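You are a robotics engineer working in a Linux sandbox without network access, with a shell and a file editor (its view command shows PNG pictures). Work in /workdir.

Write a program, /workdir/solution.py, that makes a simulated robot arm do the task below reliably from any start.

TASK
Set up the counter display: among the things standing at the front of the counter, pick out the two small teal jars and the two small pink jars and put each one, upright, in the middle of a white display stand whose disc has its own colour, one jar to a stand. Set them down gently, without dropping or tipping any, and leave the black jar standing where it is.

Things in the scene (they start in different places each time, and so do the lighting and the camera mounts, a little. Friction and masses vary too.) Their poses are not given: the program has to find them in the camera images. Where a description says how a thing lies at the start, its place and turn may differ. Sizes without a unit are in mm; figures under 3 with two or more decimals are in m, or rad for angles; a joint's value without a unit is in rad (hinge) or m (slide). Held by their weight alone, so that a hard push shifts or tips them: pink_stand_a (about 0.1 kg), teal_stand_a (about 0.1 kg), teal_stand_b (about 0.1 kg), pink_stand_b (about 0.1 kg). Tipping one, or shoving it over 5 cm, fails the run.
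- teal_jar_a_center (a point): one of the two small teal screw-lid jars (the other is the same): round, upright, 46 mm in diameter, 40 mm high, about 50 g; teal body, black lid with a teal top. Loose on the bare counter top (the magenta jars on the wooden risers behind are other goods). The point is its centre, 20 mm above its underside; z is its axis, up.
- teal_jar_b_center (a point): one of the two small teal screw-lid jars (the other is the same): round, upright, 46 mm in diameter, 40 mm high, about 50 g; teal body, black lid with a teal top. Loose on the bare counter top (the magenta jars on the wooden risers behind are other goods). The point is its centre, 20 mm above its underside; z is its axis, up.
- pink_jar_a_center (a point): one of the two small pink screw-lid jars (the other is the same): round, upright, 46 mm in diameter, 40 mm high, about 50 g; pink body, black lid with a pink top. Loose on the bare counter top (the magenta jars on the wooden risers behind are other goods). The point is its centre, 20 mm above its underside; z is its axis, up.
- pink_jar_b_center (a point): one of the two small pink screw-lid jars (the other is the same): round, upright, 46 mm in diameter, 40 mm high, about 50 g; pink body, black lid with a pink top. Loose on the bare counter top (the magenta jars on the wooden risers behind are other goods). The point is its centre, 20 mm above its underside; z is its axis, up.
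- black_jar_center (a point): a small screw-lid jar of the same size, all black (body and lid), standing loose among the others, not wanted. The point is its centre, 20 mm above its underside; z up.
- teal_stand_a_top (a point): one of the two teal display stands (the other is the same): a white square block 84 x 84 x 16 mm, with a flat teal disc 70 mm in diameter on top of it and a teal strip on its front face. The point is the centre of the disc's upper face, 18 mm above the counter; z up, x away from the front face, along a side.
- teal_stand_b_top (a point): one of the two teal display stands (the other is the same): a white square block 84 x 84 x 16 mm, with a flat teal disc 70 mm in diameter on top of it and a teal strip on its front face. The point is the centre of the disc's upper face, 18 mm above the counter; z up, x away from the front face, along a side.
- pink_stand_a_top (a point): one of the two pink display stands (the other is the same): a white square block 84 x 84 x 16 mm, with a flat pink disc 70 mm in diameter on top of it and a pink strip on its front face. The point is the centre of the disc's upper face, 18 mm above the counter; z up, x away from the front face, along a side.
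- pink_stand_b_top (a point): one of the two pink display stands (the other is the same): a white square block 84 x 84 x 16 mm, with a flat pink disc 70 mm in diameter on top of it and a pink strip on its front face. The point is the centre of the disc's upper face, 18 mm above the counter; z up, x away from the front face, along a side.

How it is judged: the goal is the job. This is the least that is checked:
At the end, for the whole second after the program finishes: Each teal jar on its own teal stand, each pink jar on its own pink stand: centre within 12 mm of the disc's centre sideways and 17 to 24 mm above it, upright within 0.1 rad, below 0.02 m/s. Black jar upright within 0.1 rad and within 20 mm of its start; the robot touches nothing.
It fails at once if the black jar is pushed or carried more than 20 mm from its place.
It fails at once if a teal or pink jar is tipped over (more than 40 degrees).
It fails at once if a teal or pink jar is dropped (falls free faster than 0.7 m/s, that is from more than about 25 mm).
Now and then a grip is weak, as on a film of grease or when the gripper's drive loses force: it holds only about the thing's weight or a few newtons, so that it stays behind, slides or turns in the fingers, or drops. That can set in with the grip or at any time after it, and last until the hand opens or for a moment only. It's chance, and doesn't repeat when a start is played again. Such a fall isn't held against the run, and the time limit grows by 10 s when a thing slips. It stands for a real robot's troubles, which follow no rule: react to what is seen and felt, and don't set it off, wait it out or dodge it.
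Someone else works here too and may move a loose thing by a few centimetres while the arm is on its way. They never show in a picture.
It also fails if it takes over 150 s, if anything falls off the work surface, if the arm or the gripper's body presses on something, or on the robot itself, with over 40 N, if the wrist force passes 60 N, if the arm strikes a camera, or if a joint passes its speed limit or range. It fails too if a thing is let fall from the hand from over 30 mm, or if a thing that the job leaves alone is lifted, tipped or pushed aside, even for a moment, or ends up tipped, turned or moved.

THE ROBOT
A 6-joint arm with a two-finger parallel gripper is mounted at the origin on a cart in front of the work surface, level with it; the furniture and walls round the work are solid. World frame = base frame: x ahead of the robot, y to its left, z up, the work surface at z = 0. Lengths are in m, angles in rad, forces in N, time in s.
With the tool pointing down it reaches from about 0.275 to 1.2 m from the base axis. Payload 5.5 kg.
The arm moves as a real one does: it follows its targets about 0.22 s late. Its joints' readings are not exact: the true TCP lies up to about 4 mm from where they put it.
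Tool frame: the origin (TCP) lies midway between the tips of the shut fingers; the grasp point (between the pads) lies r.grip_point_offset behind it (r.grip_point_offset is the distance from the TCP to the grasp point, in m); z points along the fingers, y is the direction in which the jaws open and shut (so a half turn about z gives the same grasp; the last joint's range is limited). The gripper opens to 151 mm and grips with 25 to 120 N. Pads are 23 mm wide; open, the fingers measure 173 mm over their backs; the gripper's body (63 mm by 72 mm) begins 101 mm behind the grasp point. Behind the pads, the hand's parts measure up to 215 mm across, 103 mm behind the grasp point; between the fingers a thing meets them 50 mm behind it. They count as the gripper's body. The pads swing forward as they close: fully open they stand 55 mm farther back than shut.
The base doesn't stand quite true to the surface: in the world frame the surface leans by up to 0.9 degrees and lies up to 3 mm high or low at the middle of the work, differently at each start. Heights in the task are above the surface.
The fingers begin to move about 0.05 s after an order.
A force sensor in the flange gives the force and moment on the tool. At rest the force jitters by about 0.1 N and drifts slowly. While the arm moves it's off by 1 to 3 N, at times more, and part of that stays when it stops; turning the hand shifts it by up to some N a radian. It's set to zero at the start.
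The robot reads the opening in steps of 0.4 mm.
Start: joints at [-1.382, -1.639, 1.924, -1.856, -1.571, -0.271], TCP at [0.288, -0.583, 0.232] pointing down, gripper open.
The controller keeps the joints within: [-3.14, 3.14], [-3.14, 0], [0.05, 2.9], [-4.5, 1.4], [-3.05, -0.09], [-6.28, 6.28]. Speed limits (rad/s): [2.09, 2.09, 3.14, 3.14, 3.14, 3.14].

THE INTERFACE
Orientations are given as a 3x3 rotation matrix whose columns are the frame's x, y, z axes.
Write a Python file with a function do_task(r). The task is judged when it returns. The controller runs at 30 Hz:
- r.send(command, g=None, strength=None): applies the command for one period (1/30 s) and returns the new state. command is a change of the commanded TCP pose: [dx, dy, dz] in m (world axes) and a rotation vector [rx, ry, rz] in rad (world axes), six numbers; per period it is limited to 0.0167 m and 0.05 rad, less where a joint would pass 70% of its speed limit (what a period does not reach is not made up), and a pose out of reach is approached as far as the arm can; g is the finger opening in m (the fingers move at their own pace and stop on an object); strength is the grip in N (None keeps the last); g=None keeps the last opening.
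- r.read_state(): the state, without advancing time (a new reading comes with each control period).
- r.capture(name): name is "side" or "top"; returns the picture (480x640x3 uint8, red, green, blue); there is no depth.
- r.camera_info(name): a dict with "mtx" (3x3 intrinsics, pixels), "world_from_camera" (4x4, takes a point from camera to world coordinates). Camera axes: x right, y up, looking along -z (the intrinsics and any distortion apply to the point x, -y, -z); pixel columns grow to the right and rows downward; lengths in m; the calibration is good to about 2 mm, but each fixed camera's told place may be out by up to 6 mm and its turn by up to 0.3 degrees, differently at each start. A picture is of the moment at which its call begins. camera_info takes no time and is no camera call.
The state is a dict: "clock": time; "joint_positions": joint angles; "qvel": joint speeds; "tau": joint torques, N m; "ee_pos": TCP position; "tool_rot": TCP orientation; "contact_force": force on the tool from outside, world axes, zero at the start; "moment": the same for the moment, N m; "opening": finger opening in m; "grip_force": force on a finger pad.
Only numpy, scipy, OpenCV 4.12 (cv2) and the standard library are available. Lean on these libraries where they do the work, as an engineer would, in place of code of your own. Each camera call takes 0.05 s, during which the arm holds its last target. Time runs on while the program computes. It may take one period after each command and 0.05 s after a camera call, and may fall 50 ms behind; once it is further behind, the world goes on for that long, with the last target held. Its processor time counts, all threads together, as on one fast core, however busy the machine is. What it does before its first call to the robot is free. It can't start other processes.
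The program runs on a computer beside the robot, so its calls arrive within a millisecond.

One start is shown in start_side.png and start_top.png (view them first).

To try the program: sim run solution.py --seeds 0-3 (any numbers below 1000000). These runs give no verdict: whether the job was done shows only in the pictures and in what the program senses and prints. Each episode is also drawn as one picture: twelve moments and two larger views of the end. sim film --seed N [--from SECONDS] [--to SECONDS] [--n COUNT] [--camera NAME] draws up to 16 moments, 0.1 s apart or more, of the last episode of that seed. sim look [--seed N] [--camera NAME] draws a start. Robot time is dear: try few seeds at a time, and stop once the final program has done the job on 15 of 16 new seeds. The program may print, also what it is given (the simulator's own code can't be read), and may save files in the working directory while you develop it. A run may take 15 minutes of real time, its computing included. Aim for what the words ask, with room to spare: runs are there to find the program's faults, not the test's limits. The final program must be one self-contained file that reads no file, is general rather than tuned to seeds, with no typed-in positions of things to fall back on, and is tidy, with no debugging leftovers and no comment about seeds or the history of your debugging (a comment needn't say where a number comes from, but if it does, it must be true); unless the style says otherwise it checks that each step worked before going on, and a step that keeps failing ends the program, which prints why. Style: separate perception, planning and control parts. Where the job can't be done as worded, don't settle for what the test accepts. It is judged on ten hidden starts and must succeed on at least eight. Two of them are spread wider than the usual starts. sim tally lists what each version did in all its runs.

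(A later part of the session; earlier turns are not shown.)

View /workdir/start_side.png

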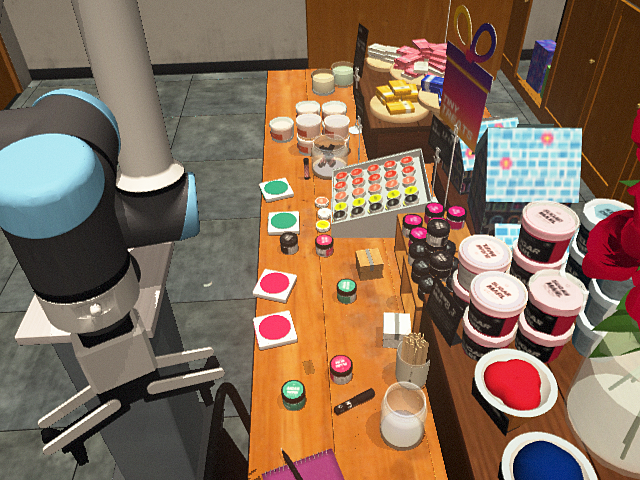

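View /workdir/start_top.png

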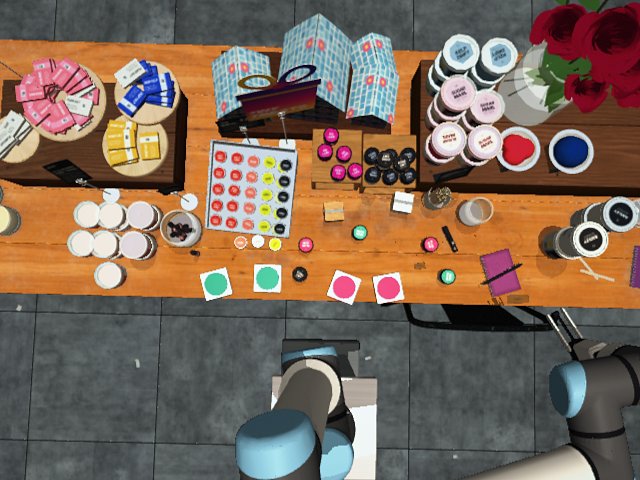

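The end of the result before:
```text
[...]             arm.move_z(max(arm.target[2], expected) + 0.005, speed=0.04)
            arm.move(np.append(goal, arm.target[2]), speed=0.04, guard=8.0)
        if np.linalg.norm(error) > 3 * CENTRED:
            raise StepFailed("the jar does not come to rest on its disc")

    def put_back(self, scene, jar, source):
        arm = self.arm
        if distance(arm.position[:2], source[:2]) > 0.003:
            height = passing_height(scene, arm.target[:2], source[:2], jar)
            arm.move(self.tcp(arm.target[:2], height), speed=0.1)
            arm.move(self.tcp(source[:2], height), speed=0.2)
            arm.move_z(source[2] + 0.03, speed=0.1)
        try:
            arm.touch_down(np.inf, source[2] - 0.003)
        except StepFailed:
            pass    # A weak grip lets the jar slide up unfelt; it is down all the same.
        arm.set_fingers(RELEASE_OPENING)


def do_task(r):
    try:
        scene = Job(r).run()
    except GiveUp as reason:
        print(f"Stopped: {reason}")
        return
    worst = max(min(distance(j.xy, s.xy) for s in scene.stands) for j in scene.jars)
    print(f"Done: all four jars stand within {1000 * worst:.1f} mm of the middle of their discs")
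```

```bash
cd /workdir; md5sum solution.py; sim run solution.py --seeds 100-103 | grep -v printed; sim run solution.py --seeds 104-107 | grep -v printed
```

```text
7e77df82e21e3acafdaecfe6119b1543  solution.py
seed 100: ran (78.08 s, 3.12 s of it while the program computed)
  peaks (forces smoothed over 0.04 s; joint_speed as a share of its limit): {'wrist_N': 14.71, 'joint_speed': 0.42}
    Done: all four jars stand within 2.7 mm of the middle of their discs
seed 101: ran (73.93 s, 3.3 s of it while the program computed)
  peaks (forces smoothed over 0.04 s; joint_speed as a share of its limit): {'wrist_N': 11.32, 'joint_speed': 0.44}
    Done: all four jars stand within 3.1 mm of the middle of their discs
seed 102: ran (70.57 s, 3.3 s of it while the program computed)
  peaks (forces smoothed over 0.04 s; joint_speed as a share of its limit): {'wrist_N': 11.89, 'joint_speed': 0.4}; upsets: ['teal_jar_a was moved 26 mm at 3.7 s']
    Done: all four jars stand within 1.7 mm of the middle of their discs
seed 103: ran (82.47 s, 3.62 s of it while the program computed)
  peaks (forces smoothed over 0.04 s; joint_speed as a share of its limit): {'wrist_N': 12.51, 'joint_speed': 0.41}; upsets: ['teal_jar_a was moved 18 mm at 2.3 s']
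    3.5 s: the teal jar or something near it has been moved
    Done: all four jars stand within 2.6 mm of the middle of their discs
seed 100 drawn, picture: /workdir/pics/film_32_100.png
seed 101 drawn, picture: /workdir/pics/film_32_101.png
seed 102 drawn, picture: /workdir/pics/film_32_102.png
seed 103 drawn, picture: /workdir/pics/film_32_103.png
4 run
seed 104: ran (90.51 s, 3.67 s of it while the program computed)
  peaks (forces smoothed over 0.04 s; joint_speed as a share of its limit): {'wrist_N': 13.02, 'joint_speed': 0.42}
    29.5 s: the jar slides in the fingers
    Done: all four jars stand within 2.0 mm of the middle of their discs
seed 105: ran (95.91 s, 4.64 s of it while the program computed)
  peaks (forces smoothed over 0.04 s; joint_speed as a share of its limit): {'wrist_N': 14.47, 'joint_speed': 0.43}; upsets: ['teal_jar_a was moved 29 mm at 2.8 s']
    3.8 s: the teal jar or something near it has been moved
    17.2 s: the grip is weak
    Done: all four jars stand within 2.9 mm of the middle of their discs
seed 106: ran (74.73 s, 3.32 s of it while the program computed)
  peaks (forces smoothed over 0.04 s; joint_speed as a share of its limit): {'wrist_N': 10.87, 'joint_speed': 0.39}
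    Done: all four jars stand within 1.9 mm of the middle of their discs
seed 107: ran (77.84 s, 3.29 s of it while the program computed)
  peaks (forces smoothed over 0.04 s; joint_speed as a share of its limit): {'wrist_N': 12.48, 'joint_speed': 0.43}
    Done: all four jars stand within 2.5 mm of the middle of their discs
seed 104 drawn, picture: /workdir/pics/film_36_104.png
seed 105 drawn, picture: /workdir/pics/film_36_105.png
seed 106 drawn, picture: /workdir/pics/film_36_106.png
seed 107 drawn, picture: /workdir/pics/film_36_107.png
4 run
```

```bash
cd /workdir; sim run solution.py --seeds 108-111 | grep -v printed; sim run solution.py --seeds 112-115 | grep -v printed; python3 -c "
import cv2,numpy as np,glob
T=[]
for s in range(100,116):
    i=cv2.imread(glob.glob(f'pics/film_*_{s}.png')[0]); a=cv2.resize(i[800:975,130:520],None,fx=1.2,fy=1.2,interpolation=cv2.INTER_CUBIC); b=i[800:1110,810:1010]
    b=cv2.resize(b,(468,int(310*1.0)*1)) if 0 else cv2.resize(cv2.rotate(b,cv2.ROTATE_90_COUNTERCLOCKWISE),(468,302),interpolation=cv2.INTER_CUBIC)[90:]
    t=np.vstack([a,b]); cv2.putText(t,str(s),(5,20),0,.7,(0,255,255),2); T.append(t)
cv2.imwrite('z.png',np.vstack([np.hstack(T[i:i+4]) for i in range(0,16,4)]))"
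```

View /workdir/z.png

```text
seed 108: ran (67.85 s, 3.42 s of it while the program computed)
  peaks (forces smoothed over 0.04 s; joint_speed as a share of its limit): {'wrist_N': 11.52, 'joint_speed': 0.4}; upsets: ['teal_jar_a was moved 27 mm at 2.1 s']
    Done: all four jars stand within 2.4 mm of the middle of their discs
seed 109: ran (86.62 s, 3.67 s of it while the program computed)
  peaks (forces smoothed over 0.04 s; joint_speed as a share of its limit): {'wrist_N': 15.55, 'joint_speed': 0.4}
    10.5 s: the jar slides in the fingers
    Done: all four jars stand within 1.6 mm of the middle of their discs
seed 110: ran (72.16 s, 3.41 s of it while the program computed)
  peaks (forces smoothed over 0.04 s; joint_speed as a share of its limit): {'wrist_N': 11.83, 'joint_speed': 0.41}
    Done: all four jars stand within 3.4 mm of the middle of their discs
seed 111: ran (74.21 s, 3.34 s of it while the program computed)
  peaks (forces smoothed over 0.04 s; joint_speed as a share of its limit): {'wrist_N': 13.3, 'joint_speed': 0.43}
    Done: all four jars stand within 1.3 mm of the middle of their discs
seed 108 drawn, picture: /workdir/pics/film_40_108.png
seed 109 drawn, picture: /workdir/pics/film_40_109.png
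seed 110 drawn, picture: /workdir/pics/film_40_110.png
seed 111 drawn, picture: /workdir/pics/film_40_111.png
4 run
seed 112: ran (72.17 s, 3.17 s of it while the program computed)
  peaks (forces smoothed over 0.04 s; joint_speed as a share of its limit): {'wrist_N': 12.7, 'joint_speed': 0.44}
    Done: all four jars stand within 3.8 mm of the middle of their discs
seed 113: ran (72.33 s, 3.36 s of it while the program computed)
  peaks (forces smoothed over 0.04 s; joint_speed as a share of its limit): {'wrist_N': 14.24, 'joint_speed': 0.43}
    Done: all four jars stand within 1.6 mm of the middle of their discs
seed 114: ran (100.65 s, 4.72 s of it while the program computed)
  peaks (forces smoothed over 0.04 s; joint_speed as a share of its limit): {'wrist_N': 12.23, 'joint_speed': 0.42}
    46.0 s: the grip is weak
    60.6 s: the grip is weak
    Done: all four jars stand within 1.6 mm of the middle of their discs
seed 115: ran (72.68 s, 3.27 s of it while the program computed)
  peaks (forces smoothed over 0.04 s; joint_speed as a share of its limit): {'wrist_N': 13.56, 'joint_speed': 0.4}
    Done: all four jars stand within 1.9 mm of the middle of their discs
seed 112 drawn, picture: /workdir/pics/film_44_112.png
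seed 113 drawn, picture: /workdir/pics/film_44_113.png
seed 114 drawn, picture: /workdir/pics/film_44_114.png
seed 115 drawn, picture: /workdir/pics/film_44_115.png
4 run
```

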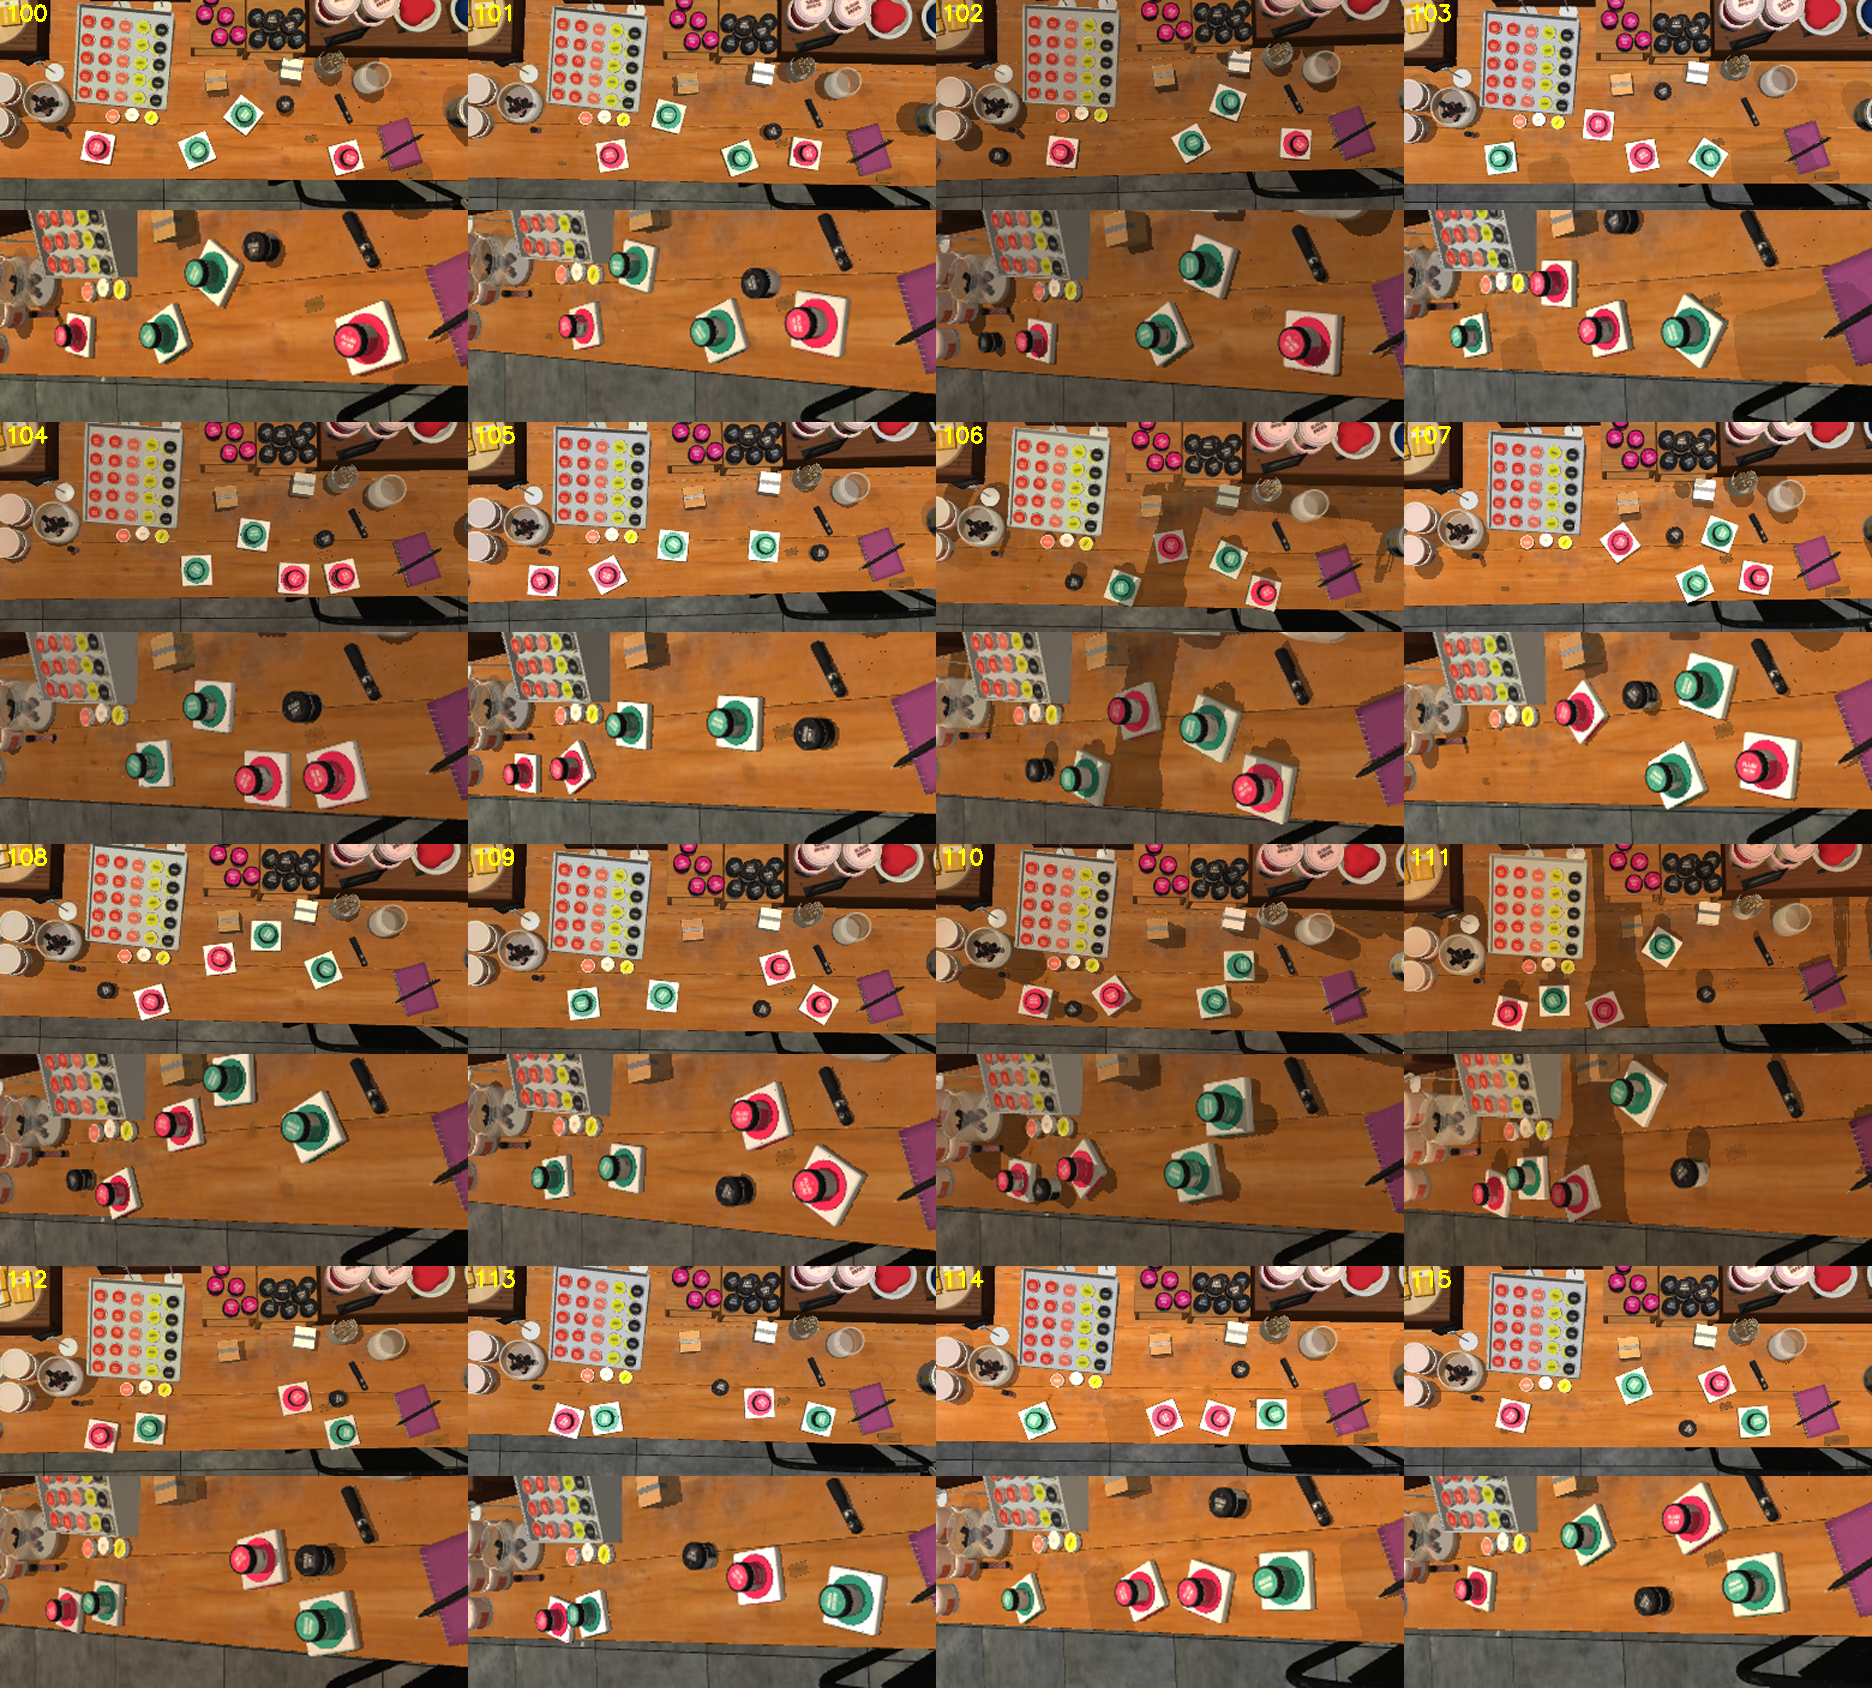

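```bash
cd /workdir; for s in $(seq 100 115); do sim film --seed $s --n 2 --camera top | grep -o '/workdir[^ ]*png'; done > films.txt; python3 -c "
import cv2,numpy as np
F=open('films.txt').read().split(); T=[]
for f in F:
    i=cv2.imread(f); w=i.shape[1]//2; a,b=i[:,:w],i[:,w:2*w]; k=w/640
    d=cv2.absdiff(a,b)[int(150*k):int(320*k),int(130*k):int(530*k)]
    T.append(cv2.resize(np.clip(d.astype(int)*3,0,255).astype(np.uint8),(468,199)))
print(i.shape); cv2.imwrite('z.png',np.vstack([np.hstack(T[i:i+4]) for i in range(0,16,4)]))"; sim tally | tail -30; md5sum solution.py; grep -n -i -e 'print' -e seed -e 'open(' solution.py
```

View /workdir/z.png

```text
(450, 1200, 3)
version 1, probe.py: 1 runs, on seeds 0; peak wrist force 0 N, highest fall 0 mm, largest shift of a thing to be left alone 0 mm
version 2, probe.py: 12 runs, on seeds 0-11; peak wrist force 0 N, highest fall 0 mm, largest shift of a thing to be left alone 0 mm
version 3, solution.py: 1 runs, on seeds 6; peak wrist force 16 N, highest fall 0 mm, largest shift of a thing to be left alone 0 mm
version 4, solution.py: 3 runs, on seeds 0-2; peak wrist force 13 N, highest fall 0 mm, largest shift of a thing to be left alone 0 mm
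version 5, solution.py: 4 runs, on seeds 0,3-5; peak wrist force 19 N, highest fall 0 mm, largest shift of a thing to be left alone 0 mm
version 6, solution.py: 6 runs, on seeds 6-11; peak wrist force 22 N, highest fall 0 mm, largest shift of a thing to be left alone 0 mm
version 7, faults.py: 1 runs, on seeds 7; peak wrist force 22 N, highest fall 6 mm, largest shift of a thing to be left alone 0 mm
version 8, solution.py as it stands: 16 runs, on seeds 100-115; peak wrist force 16 N, highest fall 0 mm, largest shift of a thing to be left alone 0 mm
7e77df82e21e3acafdaecfe6119b1543  solution.py
726:                print(f"{self.arm.clock:.1f} s: {failure}")
852:        print(f"Stopped: {reason}")
855:    print(f"Done: all four jars stand within {1000 * worst:.1f} mm of the middle of their discs")
```

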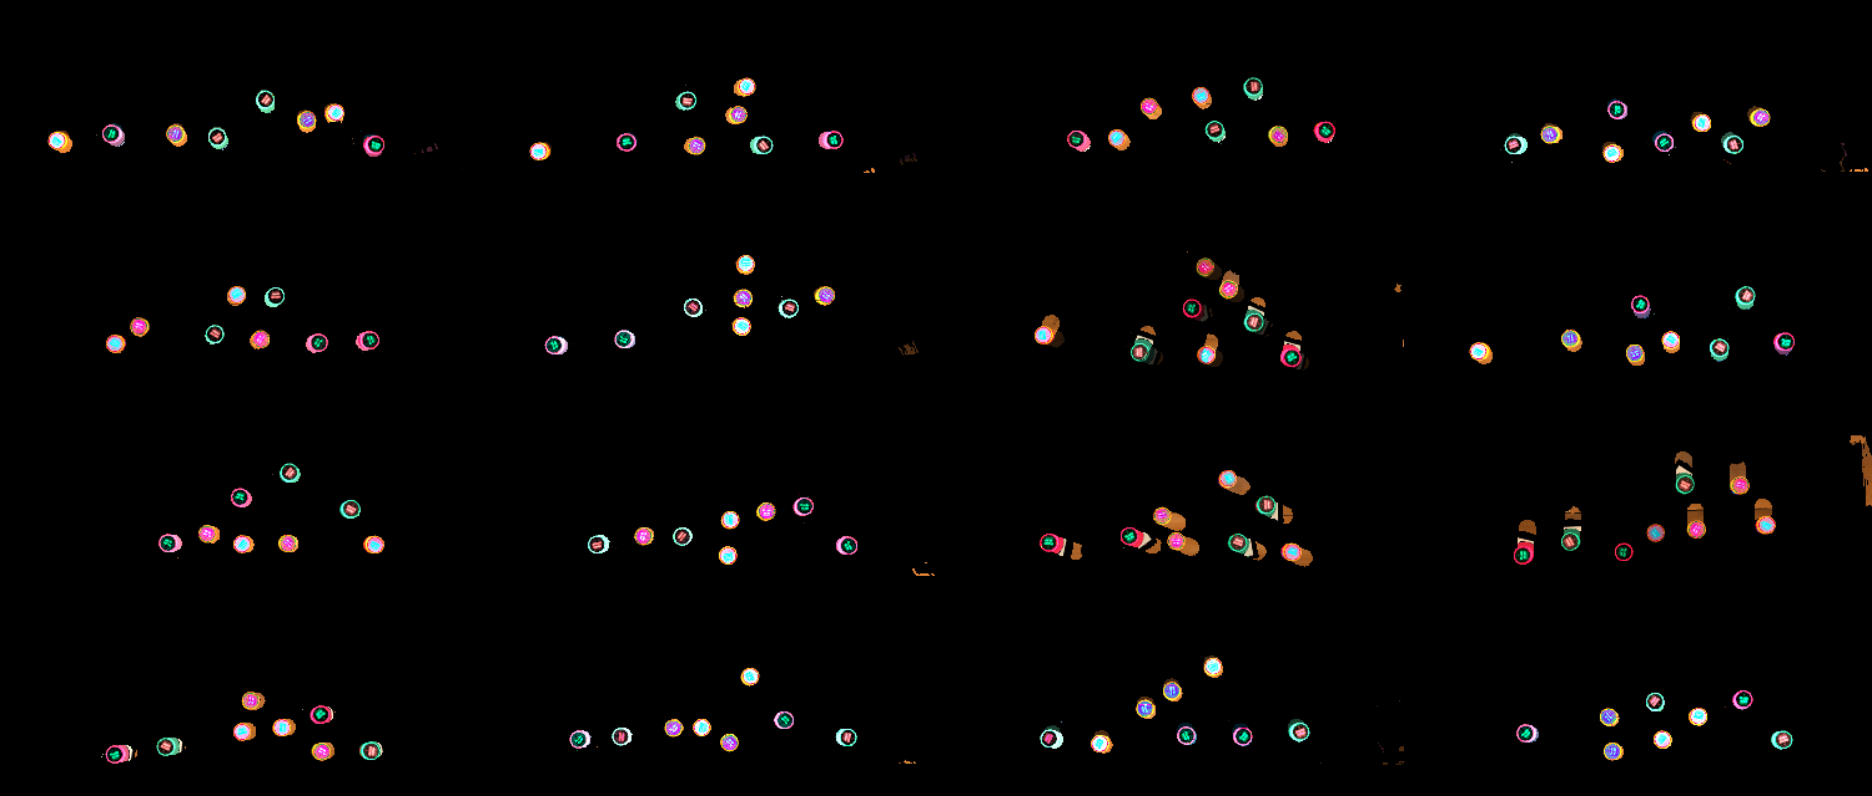

